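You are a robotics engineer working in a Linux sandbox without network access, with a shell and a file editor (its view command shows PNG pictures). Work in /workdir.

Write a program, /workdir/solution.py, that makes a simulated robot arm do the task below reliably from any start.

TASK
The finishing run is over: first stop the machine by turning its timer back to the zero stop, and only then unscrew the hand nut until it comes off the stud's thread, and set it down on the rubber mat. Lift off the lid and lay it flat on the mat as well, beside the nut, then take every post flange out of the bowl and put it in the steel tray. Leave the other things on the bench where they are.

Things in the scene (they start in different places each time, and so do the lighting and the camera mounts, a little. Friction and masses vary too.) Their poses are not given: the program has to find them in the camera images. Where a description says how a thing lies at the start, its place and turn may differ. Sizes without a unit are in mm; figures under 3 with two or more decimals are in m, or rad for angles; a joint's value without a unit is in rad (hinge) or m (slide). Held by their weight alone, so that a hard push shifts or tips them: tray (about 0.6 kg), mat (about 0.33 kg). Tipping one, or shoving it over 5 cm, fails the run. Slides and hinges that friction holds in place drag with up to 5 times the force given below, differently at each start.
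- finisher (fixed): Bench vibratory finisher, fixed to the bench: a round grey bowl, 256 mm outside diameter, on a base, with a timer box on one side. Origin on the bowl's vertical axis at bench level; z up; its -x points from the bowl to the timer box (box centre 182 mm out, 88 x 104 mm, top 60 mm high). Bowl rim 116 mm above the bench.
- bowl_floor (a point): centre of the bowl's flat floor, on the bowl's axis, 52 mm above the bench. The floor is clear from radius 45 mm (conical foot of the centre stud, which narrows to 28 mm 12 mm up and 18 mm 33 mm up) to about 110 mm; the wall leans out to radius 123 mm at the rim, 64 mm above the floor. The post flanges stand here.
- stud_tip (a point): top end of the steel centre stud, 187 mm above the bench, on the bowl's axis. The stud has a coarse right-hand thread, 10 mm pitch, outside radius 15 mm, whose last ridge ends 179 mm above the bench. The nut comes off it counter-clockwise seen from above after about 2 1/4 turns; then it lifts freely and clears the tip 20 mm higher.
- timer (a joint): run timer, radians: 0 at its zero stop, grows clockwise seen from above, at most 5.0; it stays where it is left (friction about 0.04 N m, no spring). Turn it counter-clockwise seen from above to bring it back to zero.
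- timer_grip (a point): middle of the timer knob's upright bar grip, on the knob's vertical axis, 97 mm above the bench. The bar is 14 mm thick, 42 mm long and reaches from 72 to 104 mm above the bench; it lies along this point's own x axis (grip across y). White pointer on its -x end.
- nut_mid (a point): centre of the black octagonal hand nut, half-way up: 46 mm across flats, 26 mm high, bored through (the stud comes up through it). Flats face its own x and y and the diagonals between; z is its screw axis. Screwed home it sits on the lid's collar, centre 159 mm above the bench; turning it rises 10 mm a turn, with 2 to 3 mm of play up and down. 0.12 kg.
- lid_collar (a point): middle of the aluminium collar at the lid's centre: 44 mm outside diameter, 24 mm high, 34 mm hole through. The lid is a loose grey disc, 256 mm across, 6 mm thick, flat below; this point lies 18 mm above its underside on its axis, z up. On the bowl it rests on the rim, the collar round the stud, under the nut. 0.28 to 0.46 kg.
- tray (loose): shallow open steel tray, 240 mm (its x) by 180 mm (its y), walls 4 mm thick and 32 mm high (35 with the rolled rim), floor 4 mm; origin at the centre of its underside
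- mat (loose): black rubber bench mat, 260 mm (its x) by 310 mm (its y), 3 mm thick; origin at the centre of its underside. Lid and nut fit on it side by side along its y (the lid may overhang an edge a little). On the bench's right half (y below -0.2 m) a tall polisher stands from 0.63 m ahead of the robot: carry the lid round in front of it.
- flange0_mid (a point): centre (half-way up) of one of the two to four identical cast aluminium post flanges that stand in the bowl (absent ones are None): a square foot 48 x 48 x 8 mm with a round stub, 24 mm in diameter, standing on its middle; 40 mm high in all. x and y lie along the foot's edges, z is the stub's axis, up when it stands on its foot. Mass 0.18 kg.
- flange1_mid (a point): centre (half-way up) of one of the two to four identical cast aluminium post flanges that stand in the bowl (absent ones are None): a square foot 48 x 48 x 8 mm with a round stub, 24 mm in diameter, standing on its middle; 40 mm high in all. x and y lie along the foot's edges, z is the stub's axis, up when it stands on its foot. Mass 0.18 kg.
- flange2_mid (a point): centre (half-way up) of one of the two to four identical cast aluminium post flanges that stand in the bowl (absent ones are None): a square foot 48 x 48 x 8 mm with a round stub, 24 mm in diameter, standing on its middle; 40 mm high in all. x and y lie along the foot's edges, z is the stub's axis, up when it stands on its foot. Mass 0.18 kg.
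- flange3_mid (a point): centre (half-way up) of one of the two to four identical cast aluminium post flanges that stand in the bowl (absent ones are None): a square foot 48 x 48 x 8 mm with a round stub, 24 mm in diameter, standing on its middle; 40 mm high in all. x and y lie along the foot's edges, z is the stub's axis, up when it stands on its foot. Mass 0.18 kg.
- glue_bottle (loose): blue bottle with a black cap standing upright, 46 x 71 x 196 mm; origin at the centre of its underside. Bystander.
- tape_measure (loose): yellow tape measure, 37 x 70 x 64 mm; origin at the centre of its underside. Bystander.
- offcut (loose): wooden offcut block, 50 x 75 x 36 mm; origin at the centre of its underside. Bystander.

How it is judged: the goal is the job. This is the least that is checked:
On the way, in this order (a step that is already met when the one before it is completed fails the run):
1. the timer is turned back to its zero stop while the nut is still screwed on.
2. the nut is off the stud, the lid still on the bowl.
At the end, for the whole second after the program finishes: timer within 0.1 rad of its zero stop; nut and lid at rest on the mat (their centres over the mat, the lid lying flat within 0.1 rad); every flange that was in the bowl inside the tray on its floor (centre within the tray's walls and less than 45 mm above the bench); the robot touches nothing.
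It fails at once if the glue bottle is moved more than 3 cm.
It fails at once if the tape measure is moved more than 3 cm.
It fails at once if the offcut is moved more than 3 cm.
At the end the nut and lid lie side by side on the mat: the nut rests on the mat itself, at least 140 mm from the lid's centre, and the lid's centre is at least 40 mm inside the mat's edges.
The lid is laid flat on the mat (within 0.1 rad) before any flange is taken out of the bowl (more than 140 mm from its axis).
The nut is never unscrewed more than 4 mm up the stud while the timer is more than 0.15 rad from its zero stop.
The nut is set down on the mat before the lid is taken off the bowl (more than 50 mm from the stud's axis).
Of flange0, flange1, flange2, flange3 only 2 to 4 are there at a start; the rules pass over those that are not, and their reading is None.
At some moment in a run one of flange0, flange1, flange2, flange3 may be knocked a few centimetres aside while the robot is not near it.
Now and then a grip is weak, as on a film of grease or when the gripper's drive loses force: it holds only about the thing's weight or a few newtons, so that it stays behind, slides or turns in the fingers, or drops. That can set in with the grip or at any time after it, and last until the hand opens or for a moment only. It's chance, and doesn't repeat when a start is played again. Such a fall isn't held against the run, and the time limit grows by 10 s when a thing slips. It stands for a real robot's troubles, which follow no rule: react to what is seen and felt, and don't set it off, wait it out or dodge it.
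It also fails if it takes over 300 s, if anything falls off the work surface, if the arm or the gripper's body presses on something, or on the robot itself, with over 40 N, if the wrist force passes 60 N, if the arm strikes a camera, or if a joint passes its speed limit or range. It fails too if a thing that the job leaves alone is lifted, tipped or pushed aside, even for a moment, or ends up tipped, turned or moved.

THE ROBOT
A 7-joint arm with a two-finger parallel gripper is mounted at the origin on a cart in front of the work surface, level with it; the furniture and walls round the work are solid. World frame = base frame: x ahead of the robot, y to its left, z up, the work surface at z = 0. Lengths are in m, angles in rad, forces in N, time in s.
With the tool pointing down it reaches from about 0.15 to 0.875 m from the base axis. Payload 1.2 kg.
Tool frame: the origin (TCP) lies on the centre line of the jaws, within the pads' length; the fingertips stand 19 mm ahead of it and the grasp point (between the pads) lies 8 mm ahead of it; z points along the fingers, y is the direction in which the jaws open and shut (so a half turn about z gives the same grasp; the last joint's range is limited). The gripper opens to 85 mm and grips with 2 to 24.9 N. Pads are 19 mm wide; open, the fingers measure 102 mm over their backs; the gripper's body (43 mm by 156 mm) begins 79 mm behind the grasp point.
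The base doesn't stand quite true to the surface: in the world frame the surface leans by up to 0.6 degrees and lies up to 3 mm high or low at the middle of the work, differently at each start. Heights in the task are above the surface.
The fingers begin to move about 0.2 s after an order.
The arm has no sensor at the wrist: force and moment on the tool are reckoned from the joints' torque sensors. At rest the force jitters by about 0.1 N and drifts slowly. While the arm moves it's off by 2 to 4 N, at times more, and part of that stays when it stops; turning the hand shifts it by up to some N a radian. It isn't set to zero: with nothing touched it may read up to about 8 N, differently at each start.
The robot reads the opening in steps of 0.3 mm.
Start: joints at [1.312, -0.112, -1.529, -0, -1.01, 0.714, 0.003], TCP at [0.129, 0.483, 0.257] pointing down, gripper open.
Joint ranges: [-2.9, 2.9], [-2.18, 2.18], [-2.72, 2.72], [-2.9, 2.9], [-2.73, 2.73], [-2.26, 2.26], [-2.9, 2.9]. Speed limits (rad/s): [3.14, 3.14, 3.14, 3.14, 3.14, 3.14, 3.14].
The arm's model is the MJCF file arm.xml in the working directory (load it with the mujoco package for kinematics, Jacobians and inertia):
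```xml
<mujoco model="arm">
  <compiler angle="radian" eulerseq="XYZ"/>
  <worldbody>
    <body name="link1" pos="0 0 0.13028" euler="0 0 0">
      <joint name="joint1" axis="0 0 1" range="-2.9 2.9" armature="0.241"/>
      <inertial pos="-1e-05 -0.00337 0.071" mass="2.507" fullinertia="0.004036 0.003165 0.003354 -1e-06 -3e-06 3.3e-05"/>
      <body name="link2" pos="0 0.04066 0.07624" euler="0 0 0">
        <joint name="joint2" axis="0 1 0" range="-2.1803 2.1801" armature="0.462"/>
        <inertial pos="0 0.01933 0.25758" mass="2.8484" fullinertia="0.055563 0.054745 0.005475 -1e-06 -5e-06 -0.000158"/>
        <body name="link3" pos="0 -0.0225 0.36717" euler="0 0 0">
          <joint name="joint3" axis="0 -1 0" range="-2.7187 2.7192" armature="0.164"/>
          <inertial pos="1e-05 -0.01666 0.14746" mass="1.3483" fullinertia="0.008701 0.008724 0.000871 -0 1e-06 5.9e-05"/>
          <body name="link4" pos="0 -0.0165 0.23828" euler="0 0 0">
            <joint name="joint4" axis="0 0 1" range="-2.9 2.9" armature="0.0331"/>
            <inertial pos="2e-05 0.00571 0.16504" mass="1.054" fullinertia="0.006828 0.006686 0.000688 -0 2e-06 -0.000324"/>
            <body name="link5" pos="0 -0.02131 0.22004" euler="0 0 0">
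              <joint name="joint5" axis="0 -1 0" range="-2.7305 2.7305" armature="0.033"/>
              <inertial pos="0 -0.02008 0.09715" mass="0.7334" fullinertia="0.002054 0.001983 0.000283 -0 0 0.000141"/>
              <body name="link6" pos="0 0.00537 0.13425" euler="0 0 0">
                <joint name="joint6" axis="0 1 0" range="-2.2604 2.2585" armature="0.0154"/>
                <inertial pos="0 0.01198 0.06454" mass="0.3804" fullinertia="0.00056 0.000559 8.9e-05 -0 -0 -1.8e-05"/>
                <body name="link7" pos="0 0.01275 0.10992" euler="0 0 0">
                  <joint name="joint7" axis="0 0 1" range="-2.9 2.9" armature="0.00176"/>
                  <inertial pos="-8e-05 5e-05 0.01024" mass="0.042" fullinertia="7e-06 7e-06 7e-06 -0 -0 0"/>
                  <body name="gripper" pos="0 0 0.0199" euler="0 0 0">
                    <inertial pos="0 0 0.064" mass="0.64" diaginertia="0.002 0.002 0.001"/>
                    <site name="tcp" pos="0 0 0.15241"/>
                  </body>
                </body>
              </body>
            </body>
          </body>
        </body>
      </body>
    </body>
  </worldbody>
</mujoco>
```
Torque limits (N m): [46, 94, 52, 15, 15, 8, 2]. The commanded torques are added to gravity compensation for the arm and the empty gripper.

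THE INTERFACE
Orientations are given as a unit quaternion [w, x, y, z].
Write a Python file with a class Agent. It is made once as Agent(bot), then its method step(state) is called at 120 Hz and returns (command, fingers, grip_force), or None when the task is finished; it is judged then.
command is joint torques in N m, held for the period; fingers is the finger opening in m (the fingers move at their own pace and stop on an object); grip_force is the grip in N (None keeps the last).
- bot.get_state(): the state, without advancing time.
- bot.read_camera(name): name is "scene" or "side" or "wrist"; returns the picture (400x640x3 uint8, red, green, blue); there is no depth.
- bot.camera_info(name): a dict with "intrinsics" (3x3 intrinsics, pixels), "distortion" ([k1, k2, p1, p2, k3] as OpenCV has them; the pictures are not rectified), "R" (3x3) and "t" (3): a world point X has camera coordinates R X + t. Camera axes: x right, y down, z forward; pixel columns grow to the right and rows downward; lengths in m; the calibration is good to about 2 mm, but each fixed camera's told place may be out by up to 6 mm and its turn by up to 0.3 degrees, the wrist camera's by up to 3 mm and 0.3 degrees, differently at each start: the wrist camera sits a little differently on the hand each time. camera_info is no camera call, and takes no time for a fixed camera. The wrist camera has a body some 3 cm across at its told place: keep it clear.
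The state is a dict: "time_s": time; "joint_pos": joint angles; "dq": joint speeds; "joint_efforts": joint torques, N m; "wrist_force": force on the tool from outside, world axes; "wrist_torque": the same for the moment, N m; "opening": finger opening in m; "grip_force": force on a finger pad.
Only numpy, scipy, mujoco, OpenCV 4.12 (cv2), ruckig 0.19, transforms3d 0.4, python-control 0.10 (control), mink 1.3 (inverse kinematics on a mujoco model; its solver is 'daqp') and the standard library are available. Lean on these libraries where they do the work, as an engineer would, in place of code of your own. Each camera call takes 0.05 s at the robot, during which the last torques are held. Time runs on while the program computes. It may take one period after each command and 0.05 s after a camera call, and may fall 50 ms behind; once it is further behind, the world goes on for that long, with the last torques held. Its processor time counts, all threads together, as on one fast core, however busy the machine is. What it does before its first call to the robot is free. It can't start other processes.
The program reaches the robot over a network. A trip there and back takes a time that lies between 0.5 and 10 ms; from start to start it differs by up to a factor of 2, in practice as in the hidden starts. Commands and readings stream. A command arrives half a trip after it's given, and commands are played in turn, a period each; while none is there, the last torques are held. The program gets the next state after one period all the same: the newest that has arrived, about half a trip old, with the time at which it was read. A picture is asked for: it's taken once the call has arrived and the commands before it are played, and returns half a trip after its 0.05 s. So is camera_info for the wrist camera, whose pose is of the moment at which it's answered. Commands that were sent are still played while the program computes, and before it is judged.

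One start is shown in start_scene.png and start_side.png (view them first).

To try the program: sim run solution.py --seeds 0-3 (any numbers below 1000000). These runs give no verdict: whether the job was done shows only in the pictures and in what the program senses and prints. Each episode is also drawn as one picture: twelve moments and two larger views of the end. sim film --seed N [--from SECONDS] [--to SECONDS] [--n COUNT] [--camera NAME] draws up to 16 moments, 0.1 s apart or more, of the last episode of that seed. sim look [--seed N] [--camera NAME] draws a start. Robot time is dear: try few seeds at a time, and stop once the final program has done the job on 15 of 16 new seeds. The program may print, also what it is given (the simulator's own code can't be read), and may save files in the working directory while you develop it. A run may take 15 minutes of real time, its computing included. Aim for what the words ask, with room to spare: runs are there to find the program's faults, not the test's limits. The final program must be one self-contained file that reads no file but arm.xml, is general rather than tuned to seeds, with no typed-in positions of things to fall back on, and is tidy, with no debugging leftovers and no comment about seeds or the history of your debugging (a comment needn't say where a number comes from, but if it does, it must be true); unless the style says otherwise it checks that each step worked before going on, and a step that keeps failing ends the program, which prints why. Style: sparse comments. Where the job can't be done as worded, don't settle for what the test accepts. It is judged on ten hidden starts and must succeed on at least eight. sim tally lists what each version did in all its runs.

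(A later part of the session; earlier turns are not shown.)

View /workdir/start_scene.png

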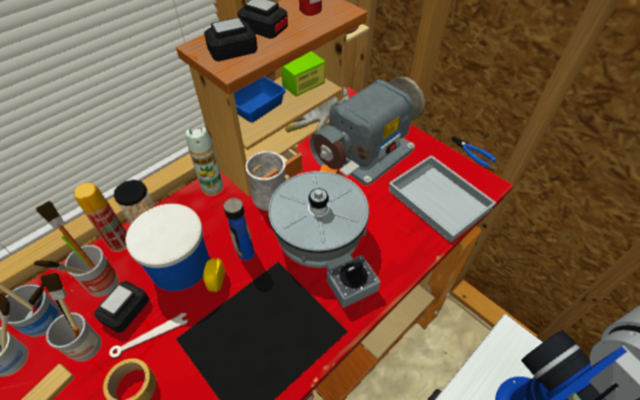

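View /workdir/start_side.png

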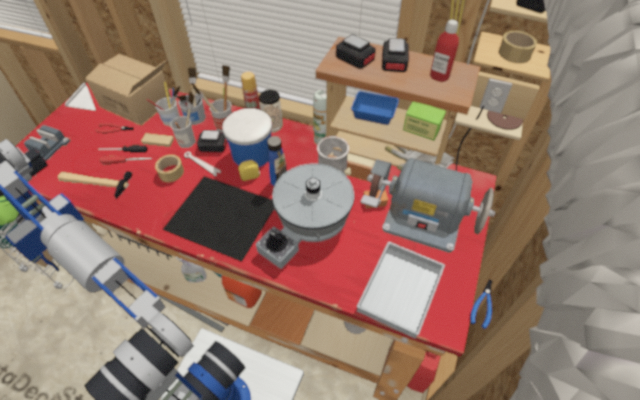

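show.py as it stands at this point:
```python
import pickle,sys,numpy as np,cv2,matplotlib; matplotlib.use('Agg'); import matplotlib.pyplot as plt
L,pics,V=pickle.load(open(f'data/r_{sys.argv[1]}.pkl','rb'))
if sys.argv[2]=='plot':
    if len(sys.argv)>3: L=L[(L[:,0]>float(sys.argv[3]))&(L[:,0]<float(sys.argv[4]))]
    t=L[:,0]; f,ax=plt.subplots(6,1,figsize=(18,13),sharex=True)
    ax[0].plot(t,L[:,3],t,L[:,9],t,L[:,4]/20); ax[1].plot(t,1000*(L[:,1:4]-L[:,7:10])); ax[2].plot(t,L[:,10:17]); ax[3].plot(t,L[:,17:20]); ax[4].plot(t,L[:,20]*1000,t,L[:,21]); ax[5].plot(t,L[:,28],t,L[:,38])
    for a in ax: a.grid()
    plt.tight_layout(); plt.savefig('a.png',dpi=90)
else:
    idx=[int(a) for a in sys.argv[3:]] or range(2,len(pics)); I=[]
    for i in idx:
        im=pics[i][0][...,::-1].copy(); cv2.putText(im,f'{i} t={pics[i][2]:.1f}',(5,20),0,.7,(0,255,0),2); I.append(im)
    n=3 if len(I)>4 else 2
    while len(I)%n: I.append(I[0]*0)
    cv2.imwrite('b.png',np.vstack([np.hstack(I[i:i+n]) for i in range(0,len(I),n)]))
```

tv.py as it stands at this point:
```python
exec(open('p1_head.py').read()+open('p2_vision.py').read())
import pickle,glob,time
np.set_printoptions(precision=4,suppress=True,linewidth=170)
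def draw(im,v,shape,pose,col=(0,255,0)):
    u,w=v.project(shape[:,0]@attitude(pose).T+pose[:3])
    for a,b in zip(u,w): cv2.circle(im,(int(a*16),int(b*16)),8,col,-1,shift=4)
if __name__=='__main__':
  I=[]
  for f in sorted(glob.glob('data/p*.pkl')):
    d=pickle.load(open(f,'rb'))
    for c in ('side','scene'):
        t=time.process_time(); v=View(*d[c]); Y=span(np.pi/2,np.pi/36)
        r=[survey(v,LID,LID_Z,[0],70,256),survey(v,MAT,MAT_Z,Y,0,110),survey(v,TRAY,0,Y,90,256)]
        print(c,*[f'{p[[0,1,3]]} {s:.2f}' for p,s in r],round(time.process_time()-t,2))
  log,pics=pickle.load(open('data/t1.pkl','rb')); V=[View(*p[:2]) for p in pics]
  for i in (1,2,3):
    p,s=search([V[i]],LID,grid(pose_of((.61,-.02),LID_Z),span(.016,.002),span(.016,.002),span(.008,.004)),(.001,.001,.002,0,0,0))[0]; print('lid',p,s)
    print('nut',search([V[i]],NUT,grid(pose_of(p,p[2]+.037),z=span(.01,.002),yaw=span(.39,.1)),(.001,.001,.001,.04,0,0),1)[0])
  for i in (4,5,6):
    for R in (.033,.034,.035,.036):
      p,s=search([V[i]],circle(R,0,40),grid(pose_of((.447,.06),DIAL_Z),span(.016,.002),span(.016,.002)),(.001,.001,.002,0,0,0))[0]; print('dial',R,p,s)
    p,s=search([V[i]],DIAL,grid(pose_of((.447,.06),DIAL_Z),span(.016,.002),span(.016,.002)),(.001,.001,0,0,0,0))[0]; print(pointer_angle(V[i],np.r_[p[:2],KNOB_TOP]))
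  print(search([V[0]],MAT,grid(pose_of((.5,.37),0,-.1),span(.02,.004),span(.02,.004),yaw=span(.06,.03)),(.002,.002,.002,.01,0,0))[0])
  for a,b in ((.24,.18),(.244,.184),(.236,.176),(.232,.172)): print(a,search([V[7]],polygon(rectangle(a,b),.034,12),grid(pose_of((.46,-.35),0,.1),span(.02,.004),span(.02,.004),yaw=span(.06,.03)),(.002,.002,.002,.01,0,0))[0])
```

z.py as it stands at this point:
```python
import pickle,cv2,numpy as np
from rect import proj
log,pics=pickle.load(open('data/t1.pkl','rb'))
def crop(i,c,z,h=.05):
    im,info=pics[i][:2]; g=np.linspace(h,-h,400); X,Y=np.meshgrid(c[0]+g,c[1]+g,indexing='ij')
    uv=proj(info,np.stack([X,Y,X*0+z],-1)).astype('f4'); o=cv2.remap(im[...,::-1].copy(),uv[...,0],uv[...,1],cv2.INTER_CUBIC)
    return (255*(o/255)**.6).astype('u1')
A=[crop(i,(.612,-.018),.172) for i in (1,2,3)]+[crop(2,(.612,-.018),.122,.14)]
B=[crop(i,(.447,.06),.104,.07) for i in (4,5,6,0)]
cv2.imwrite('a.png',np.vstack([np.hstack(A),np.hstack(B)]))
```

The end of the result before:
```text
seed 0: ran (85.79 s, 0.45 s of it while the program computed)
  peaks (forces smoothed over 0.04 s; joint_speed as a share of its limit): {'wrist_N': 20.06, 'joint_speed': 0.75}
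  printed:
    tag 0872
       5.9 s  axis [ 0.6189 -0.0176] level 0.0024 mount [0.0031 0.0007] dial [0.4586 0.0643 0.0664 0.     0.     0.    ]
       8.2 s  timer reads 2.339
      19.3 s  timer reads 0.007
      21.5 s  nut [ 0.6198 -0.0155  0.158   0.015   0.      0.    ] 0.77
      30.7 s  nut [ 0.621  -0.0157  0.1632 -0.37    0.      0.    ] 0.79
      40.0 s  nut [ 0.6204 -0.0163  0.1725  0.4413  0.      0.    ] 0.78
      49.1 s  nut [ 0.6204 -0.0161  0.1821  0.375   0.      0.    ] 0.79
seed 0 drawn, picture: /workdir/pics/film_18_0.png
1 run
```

```bash
cd /workdir; python show.py 0872 plot; python show.py 0872 pics
```

View /workdir/a.png

View /workdir/b.png

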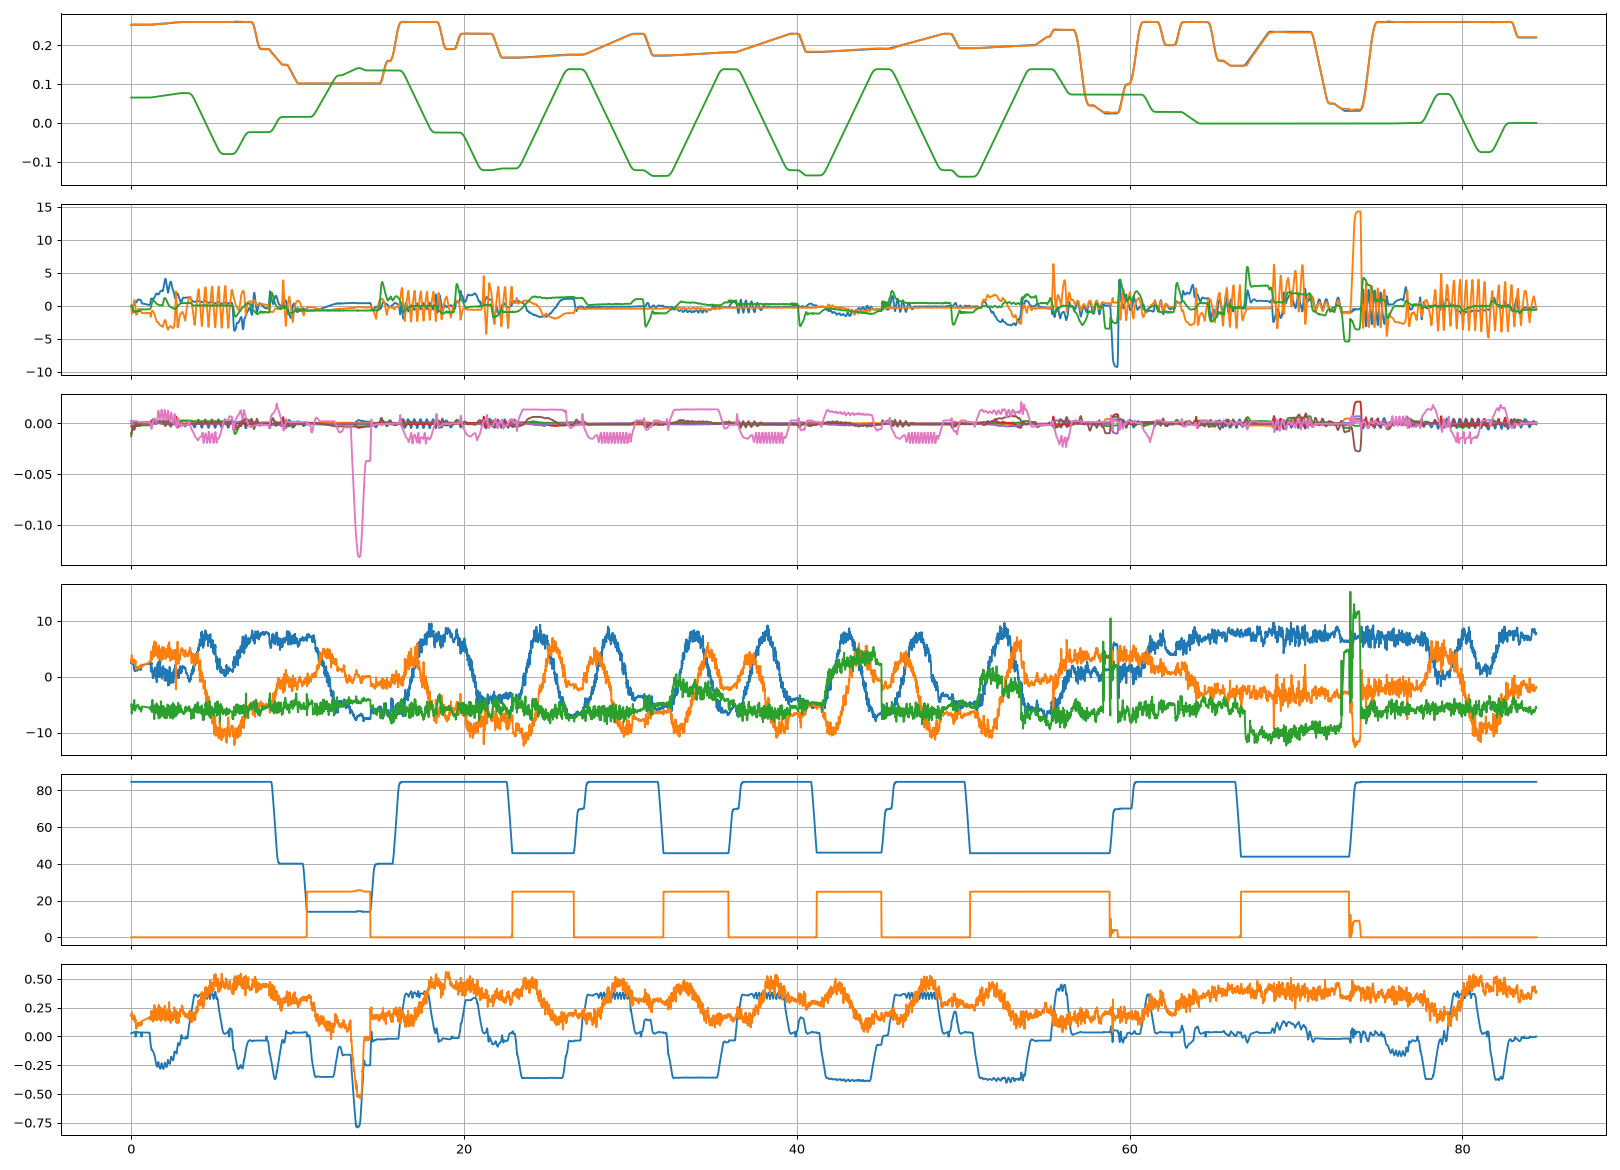

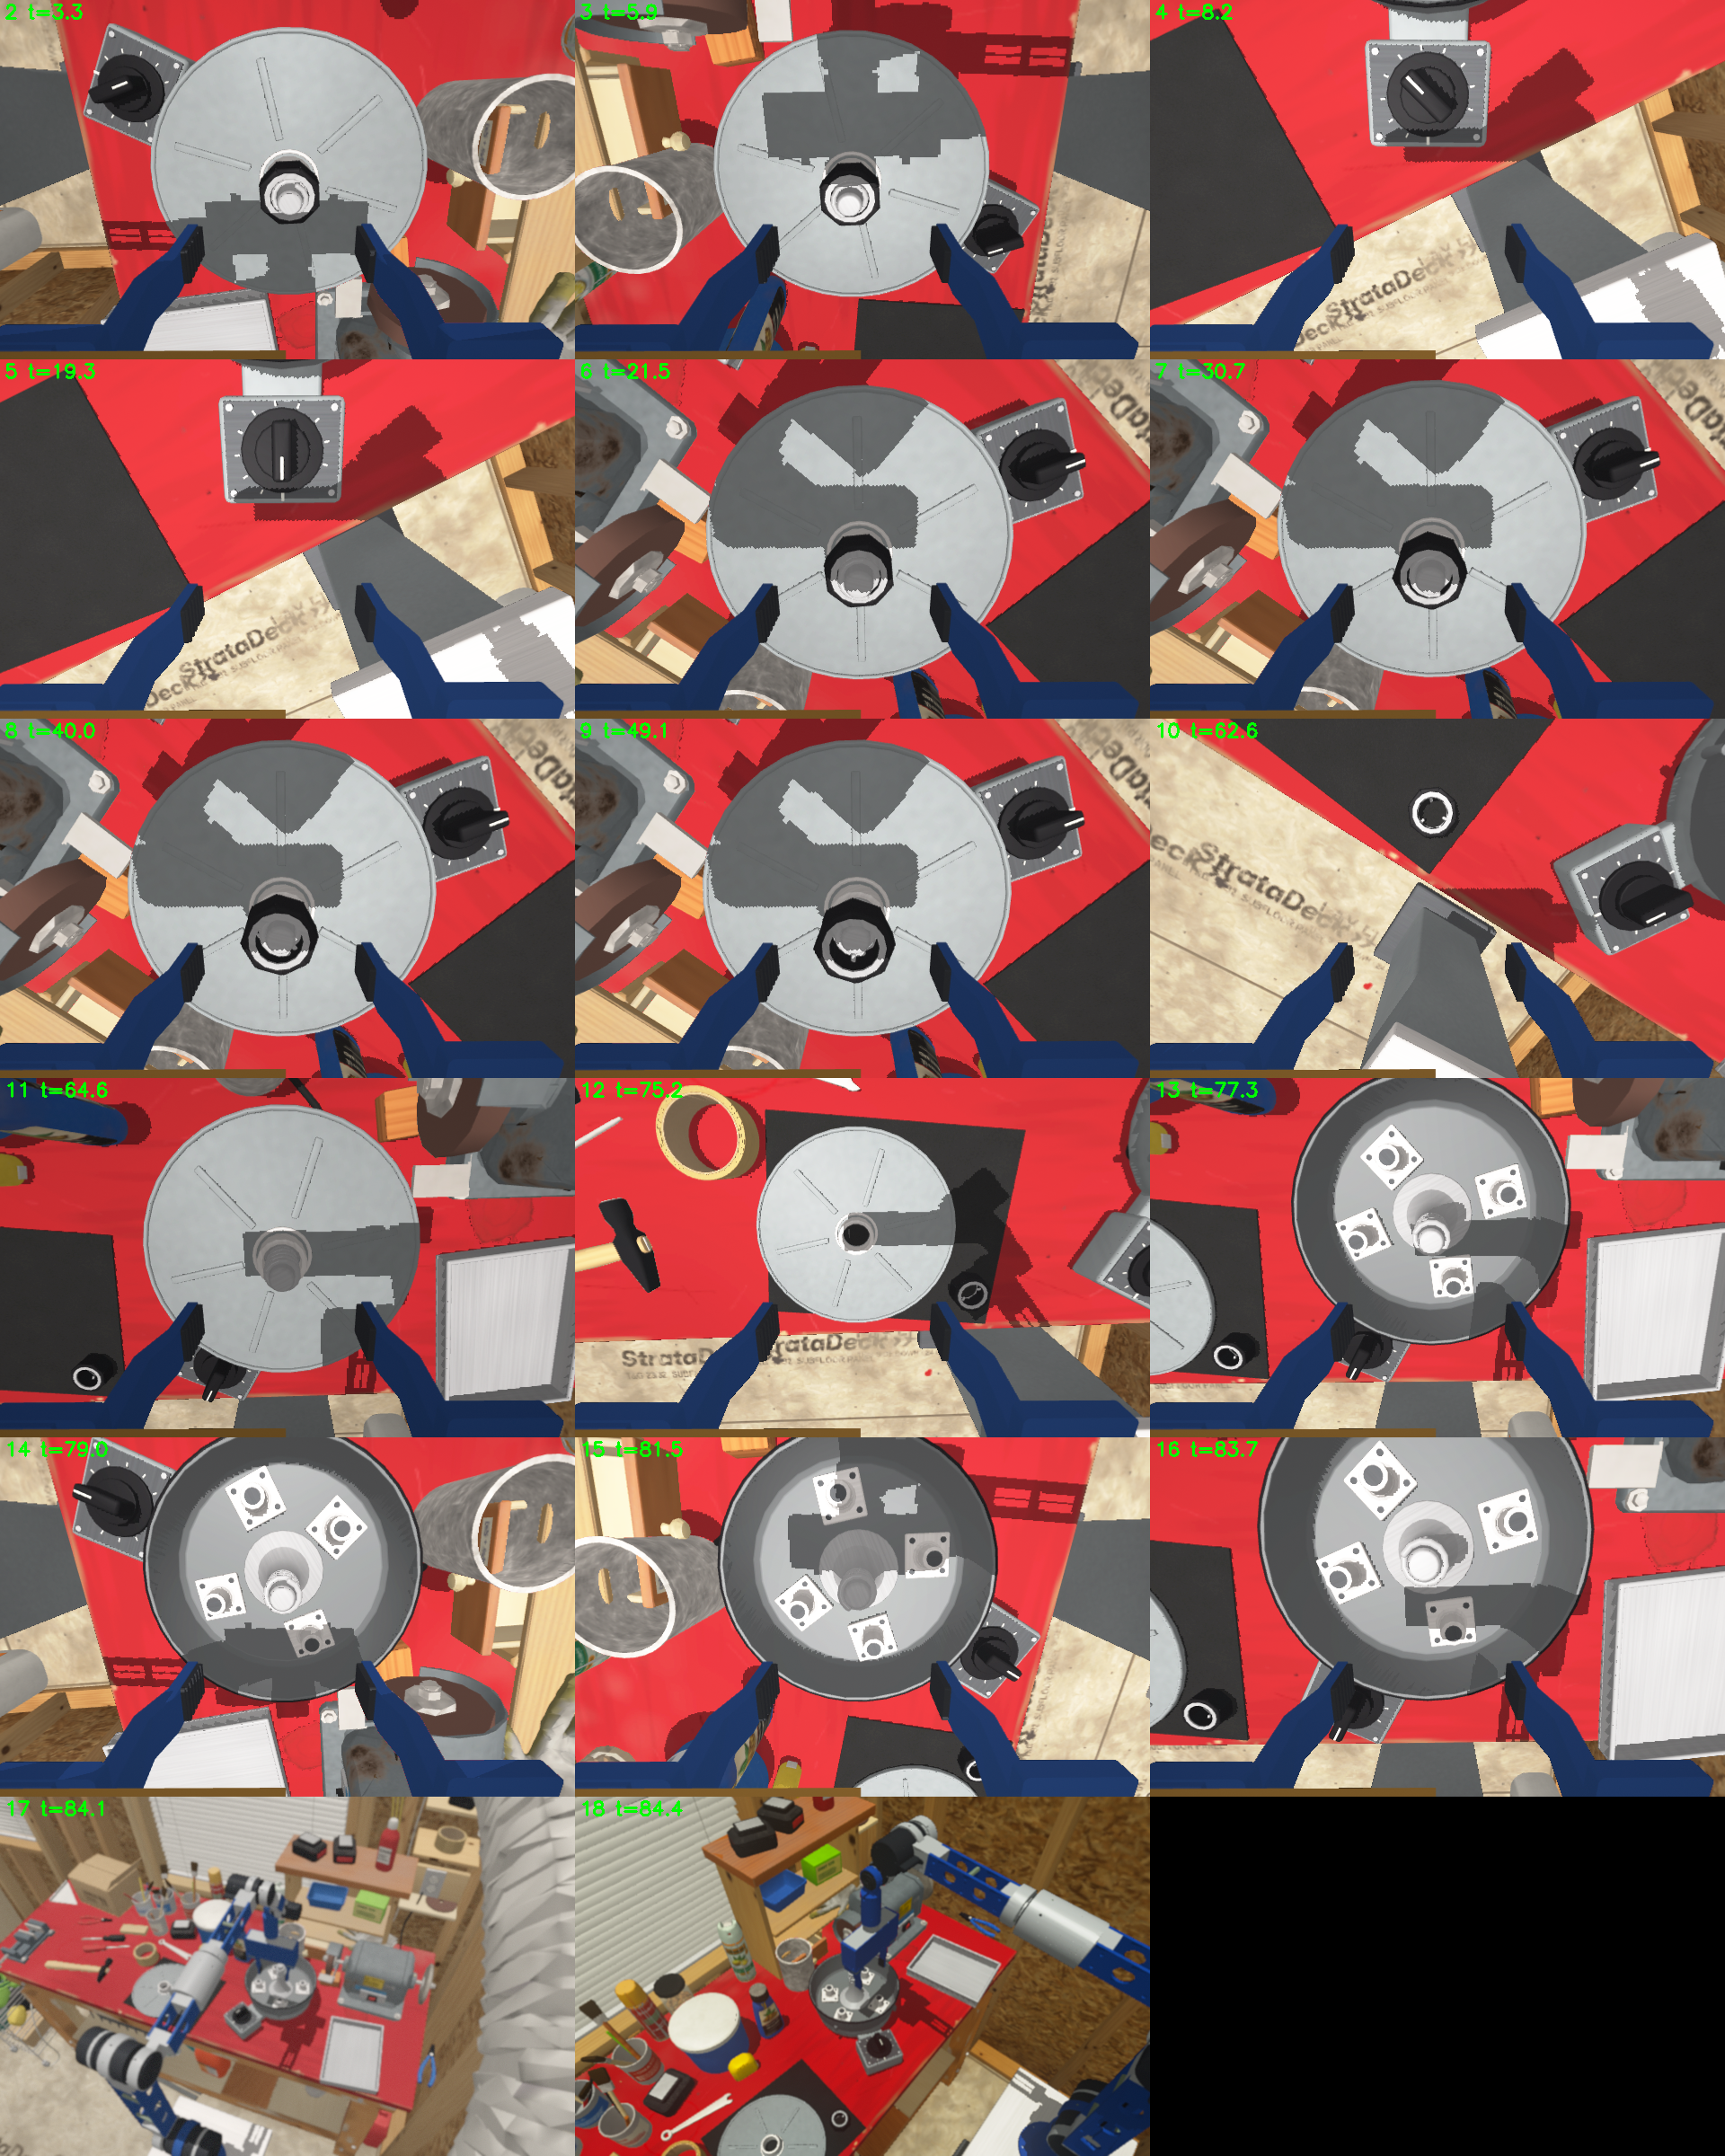

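```bash
cd /workdir; cat > z.py <<'E'
exec(open('tv.py').read().split("if __name__")[0])
import matplotlib; matplotlib.use('Agg'); import matplotlib.pyplot as plt
L,pics,V=pickle.load(open('data/r_0872.pkl','rb'))
L=L[(L[:,0]>79.3)&(L[:,0]<81.3)]; t=L[:,0]; f,ax=plt.subplots(3,1,figsize=(14,8))
for j in (0,3,4,5): ax[0].plot(t,L[:,10+j],label=str(j)); ax[1].plot(t,L[:,22+j]); ax[2].plot(t,L[:,29+j])
ax[0].legend(); plt.savefig('a.png',dpi=80)
def crop(i,c,z,h):
    v=View(*pics[i][:2]); g=np.linspace(h,-h,750); X,Y=np.meshgrid(c[0]+g,c[1]+g,indexing='ij')
    return v.colours(np.stack([X,Y,X*0+z],-1))[...,::-1].astype('u1')
cv2.imwrite('b.png',np.hstack([crop(16,V['axis'],z+.0024,.125) for z in (.06,.092)]))
E
python z.py
```

View /workdir/a.png

View /workdir/b.png

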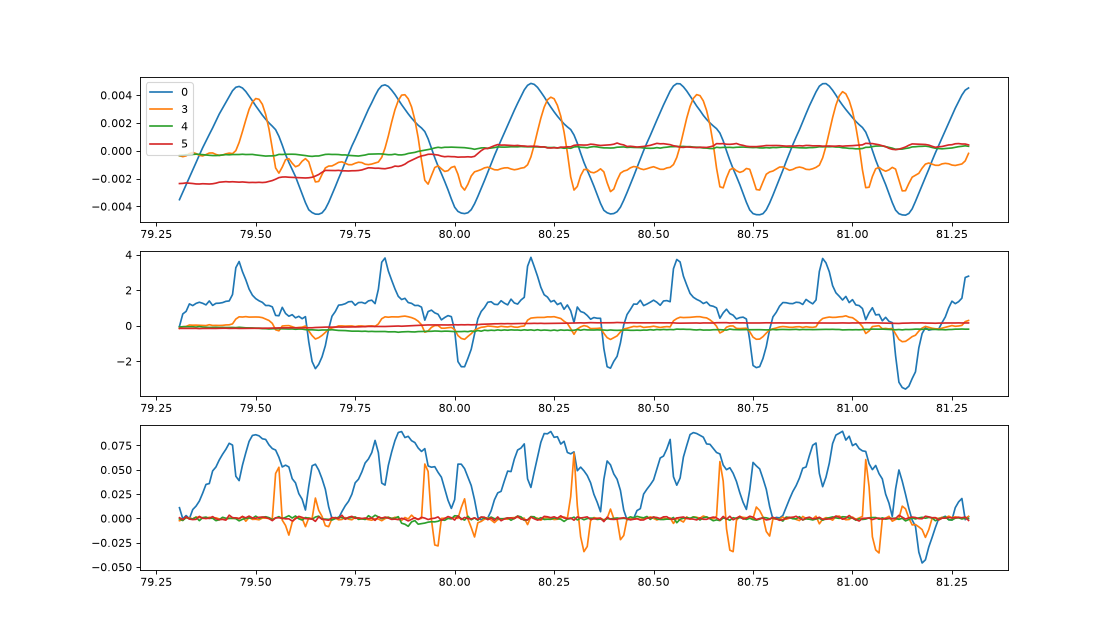

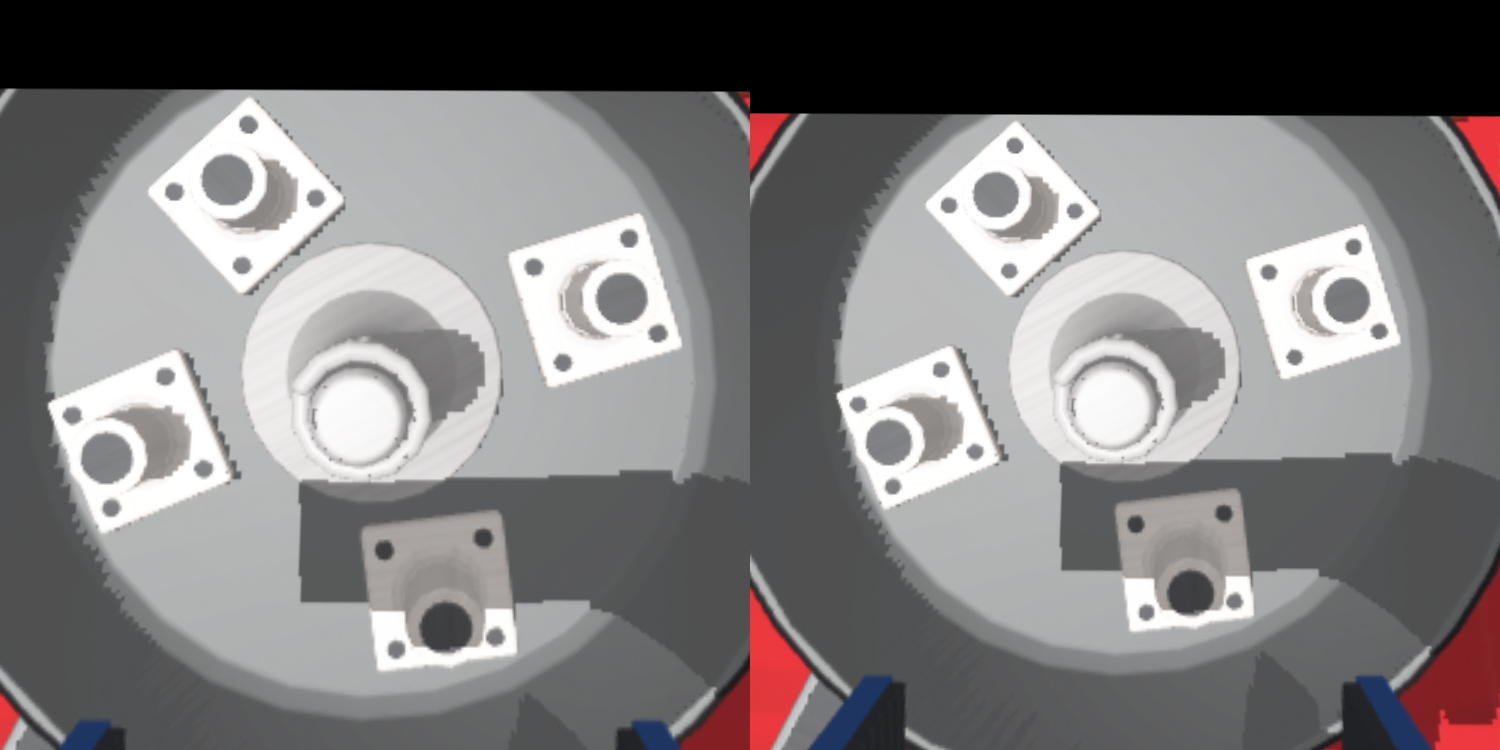

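```bash
cd /workdir; cat > z.py <<'E'
import pickle,numpy as np,matplotlib; matplotlib.use('Agg'); import matplotlib.pyplot as plt
log,pics=pickle.load(open('data/t1.pkl','rb'))
L={k:np.array([l[k] for l in log]) for k in log[0]}; t=L['time_s']
dq=L['dq']; I=np.vstack([np.zeros(7),np.cumsum((dq[1:]+dq[:-1])/2*np.diff(t)[:,None],0)])
f,ax=plt.subplots(7,1,figsize=(14,11))
for j in range(7): ax[j].plot(t,I[:,j]-L['joint_pos'][:,j]+L['joint_pos'][0,j])
plt.tight_layout(); plt.savefig('a.png',dpi=80); print(np.unique(np.diff(t).round(4),return_counts=True))
E
python z.py
```

View /workdir/a.png

```text
(array([0.0083, 0.0084, 0.0583, 0.0584, 0.0666, 0.0667]), array([1994,  999,    6,    2,    1,    1]))
```

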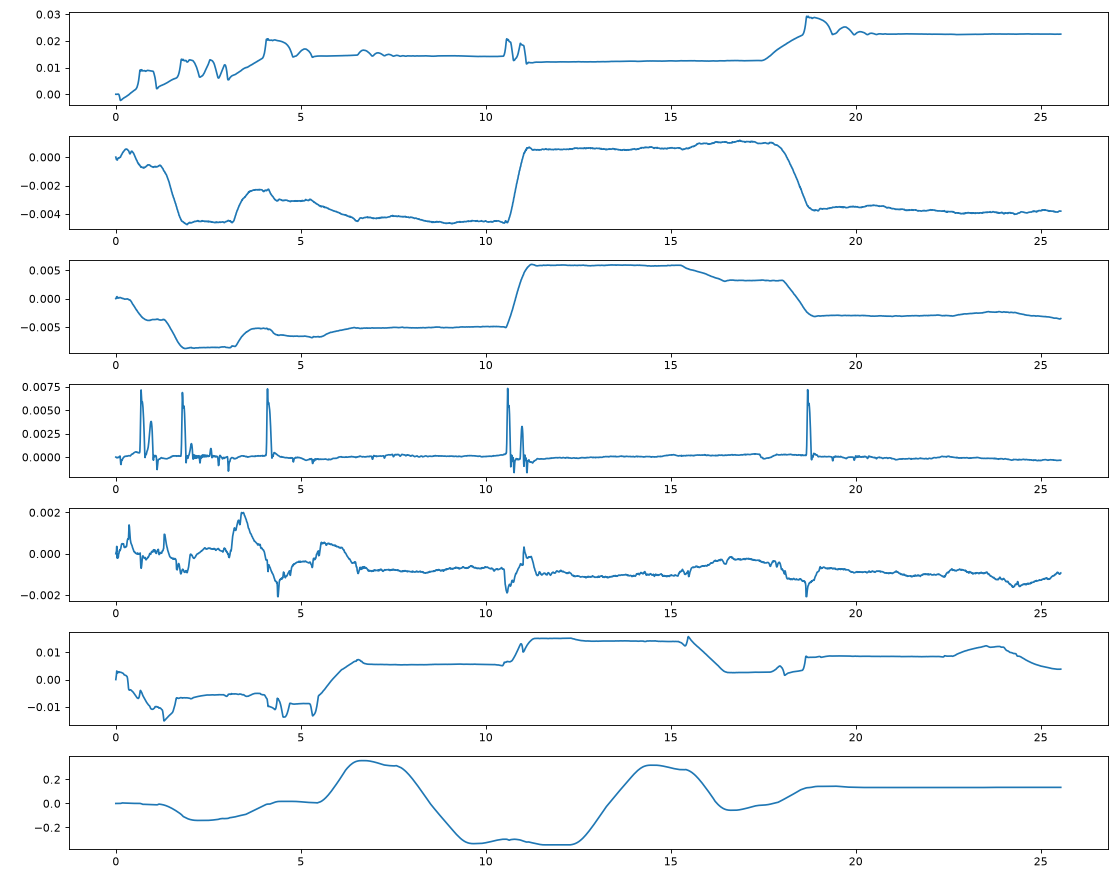

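```bash
cd /workdir; cat > bl.py <<'E'
import numpy as np, itertools
# vectorised over controller settings
opts=np.array(list(itertools.product([400,250,150],[32,22],[0,8,16],[1e3,6,3,1.5],[0,6],[0,4])),float)
Kp,Kd,Kl,al,fe,ki=opts.T; n=len(opts)
def run(bias,delay,Jl,fr,cur):
    Jm=.241;M=Jl+Jm;h=1/2400; m=np.zeros(n);vm=m.copy();l=m.copy();vl=m.copy();I=m.copy();b=m.copy();lp=m.copy();Q=[m.copy()]*delay; E=[];vmp=m.copy()
    def ref(t):
        s=np.clip(t/1.2,0,1); s2=np.clip((t-2.5)/2,0,1)
        return .5*(10*s**3-15*s**4+6*s**5)+.1*(3*s2**2-2*s2**3)
    dt=1/120
    for k in range(720):
        t=k*dt; r=ref(t); v=(ref(t+dt)-ref(t-dt))/2/dt; a=(ref(t+dt)-2*r+ref(t-dt))/dt**2
        ql=(l-lp)/dt; b=(b+((vm+vmp)/2-ql)*dt)*np.exp(-al*dt); lp=l.copy(); vmp=vm.copy()
        e=r-l-b; sp=M*Kp*e; I=np.clip(I+ki*dt*sp,-.4,.4)
        u=sp+M*(a+Kd*(v-vm)+Kl*(v-ql))+.64*np.tanh((v+fe*e)/.02)+1.4*v+I
        Q.append(u); u=Q.pop(0); E.append(r-l)
        for _ in range(20):
            d=m-l; p=d-np.clip(d,-.004,.004); c=(p!=0)*(cur[0]*p+cur[1]*(vm-vl))
            vm=vm+h*(u-c-1.4*vm)/Jm; vm-=np.clip(vm,-h*fr/Jm,h*fr/Jm); vl=vl+h*(c+bias-.05*vl)/Jl; m=m+h*vm; l=l+h*vl
    E=np.array(E)*620
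    return np.c_[abs(E[180:300]).max(0),abs(E[300:540]).max(0),abs(E[600:]).max(0)]
R=np.array([run(b,d,J,f,c) for b,d,J,f,c in [(.15,1,1.8,.82,(2e4,40)),(.02,2,1.8,.82,(2e4,40)),(-.2,2,1.2,.65,(2e4,60)),(.05,1,2.2,1.,(1e4,60))]])
S=R.mean(0)
np.set_printoptions(precision=2,suppress=True,linewidth=150)
for i in np.argsort(S.sum(1))[:15]: print(opts[i],S[i],R[:,i].max(0))
i=np.where((opts==[400,32,0,1e3,6,4]).all(1))[0][0]; print('now',R[:,i])
E
python bl.py
```

```text
[ 250.   22.    8. 1000.    0.    4.] [1.05 2.08 1.62] [1.46 4.54 3.96]
[ 250.   22.   16. 1000.    0.    4.] [1.07 2.08 1.7 ] [1.46 4.57 4.13]
[400.  22.  16.   6.   0.   0.] [1.74 1.93 1.41] [3.5  3.02 2.41]
[ 150.   22.    8. 1000.    6.    4.] [1.07 2.4  1.85] [1.35 5.05 4.22]
[ 150.   22.   16. 1000.    6.    4.] [1.42 2.24 1.69] [2.19 4.98 3.95]
[ 250.   22.   16. 1000.    6.    0.] [1.18 2.32 1.85] [1.95 4.7  4.02]
[ 250.   22.    8. 1000.    6.    0.] [1.07 2.43 1.93] [1.59 4.99 4.43]
[400.  22.  16.   6.   0.   4.] [1.67 2.1  1.69] [3.32 4.23 3.6 ]
[ 150.   22.   16. 1000.    0.    4.] [1.53 2.26 1.69] [2.6  4.24 3.75]
[ 250.   22.   16. 1000.    0.    0.] [1.29 2.5  1.74] [2.11 4.94 4.02]
[ 250.   22.   16. 1000.    6.    4.] [1.45 2.33 1.75] [2.7  4.41 3.92]
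[250.  22.  16.   6.   6.   4.] [1.65 2.14 1.75] [3.36 3.75 3.85]
[400.  22.  16.   6.   6.   4.] [2.37 1.62 1.64] [3.04 2.68 3.65]
[ 250.   22.    8. 1000.    0.    0.] [1.31 2.54 1.9 ] [2.22 4.53 4.6 ]
[ 150.   22.   16. 1000.    6.    0.] [1.18 2.87 1.81] [1.99 5.55 4.16]
now [[ 13.32  13.48  13.12]
 [ 53.56 122.66 210.25]
 [  3.55   3.78   3.8 ]
 [ 12.6   15.66  16.66]]
```

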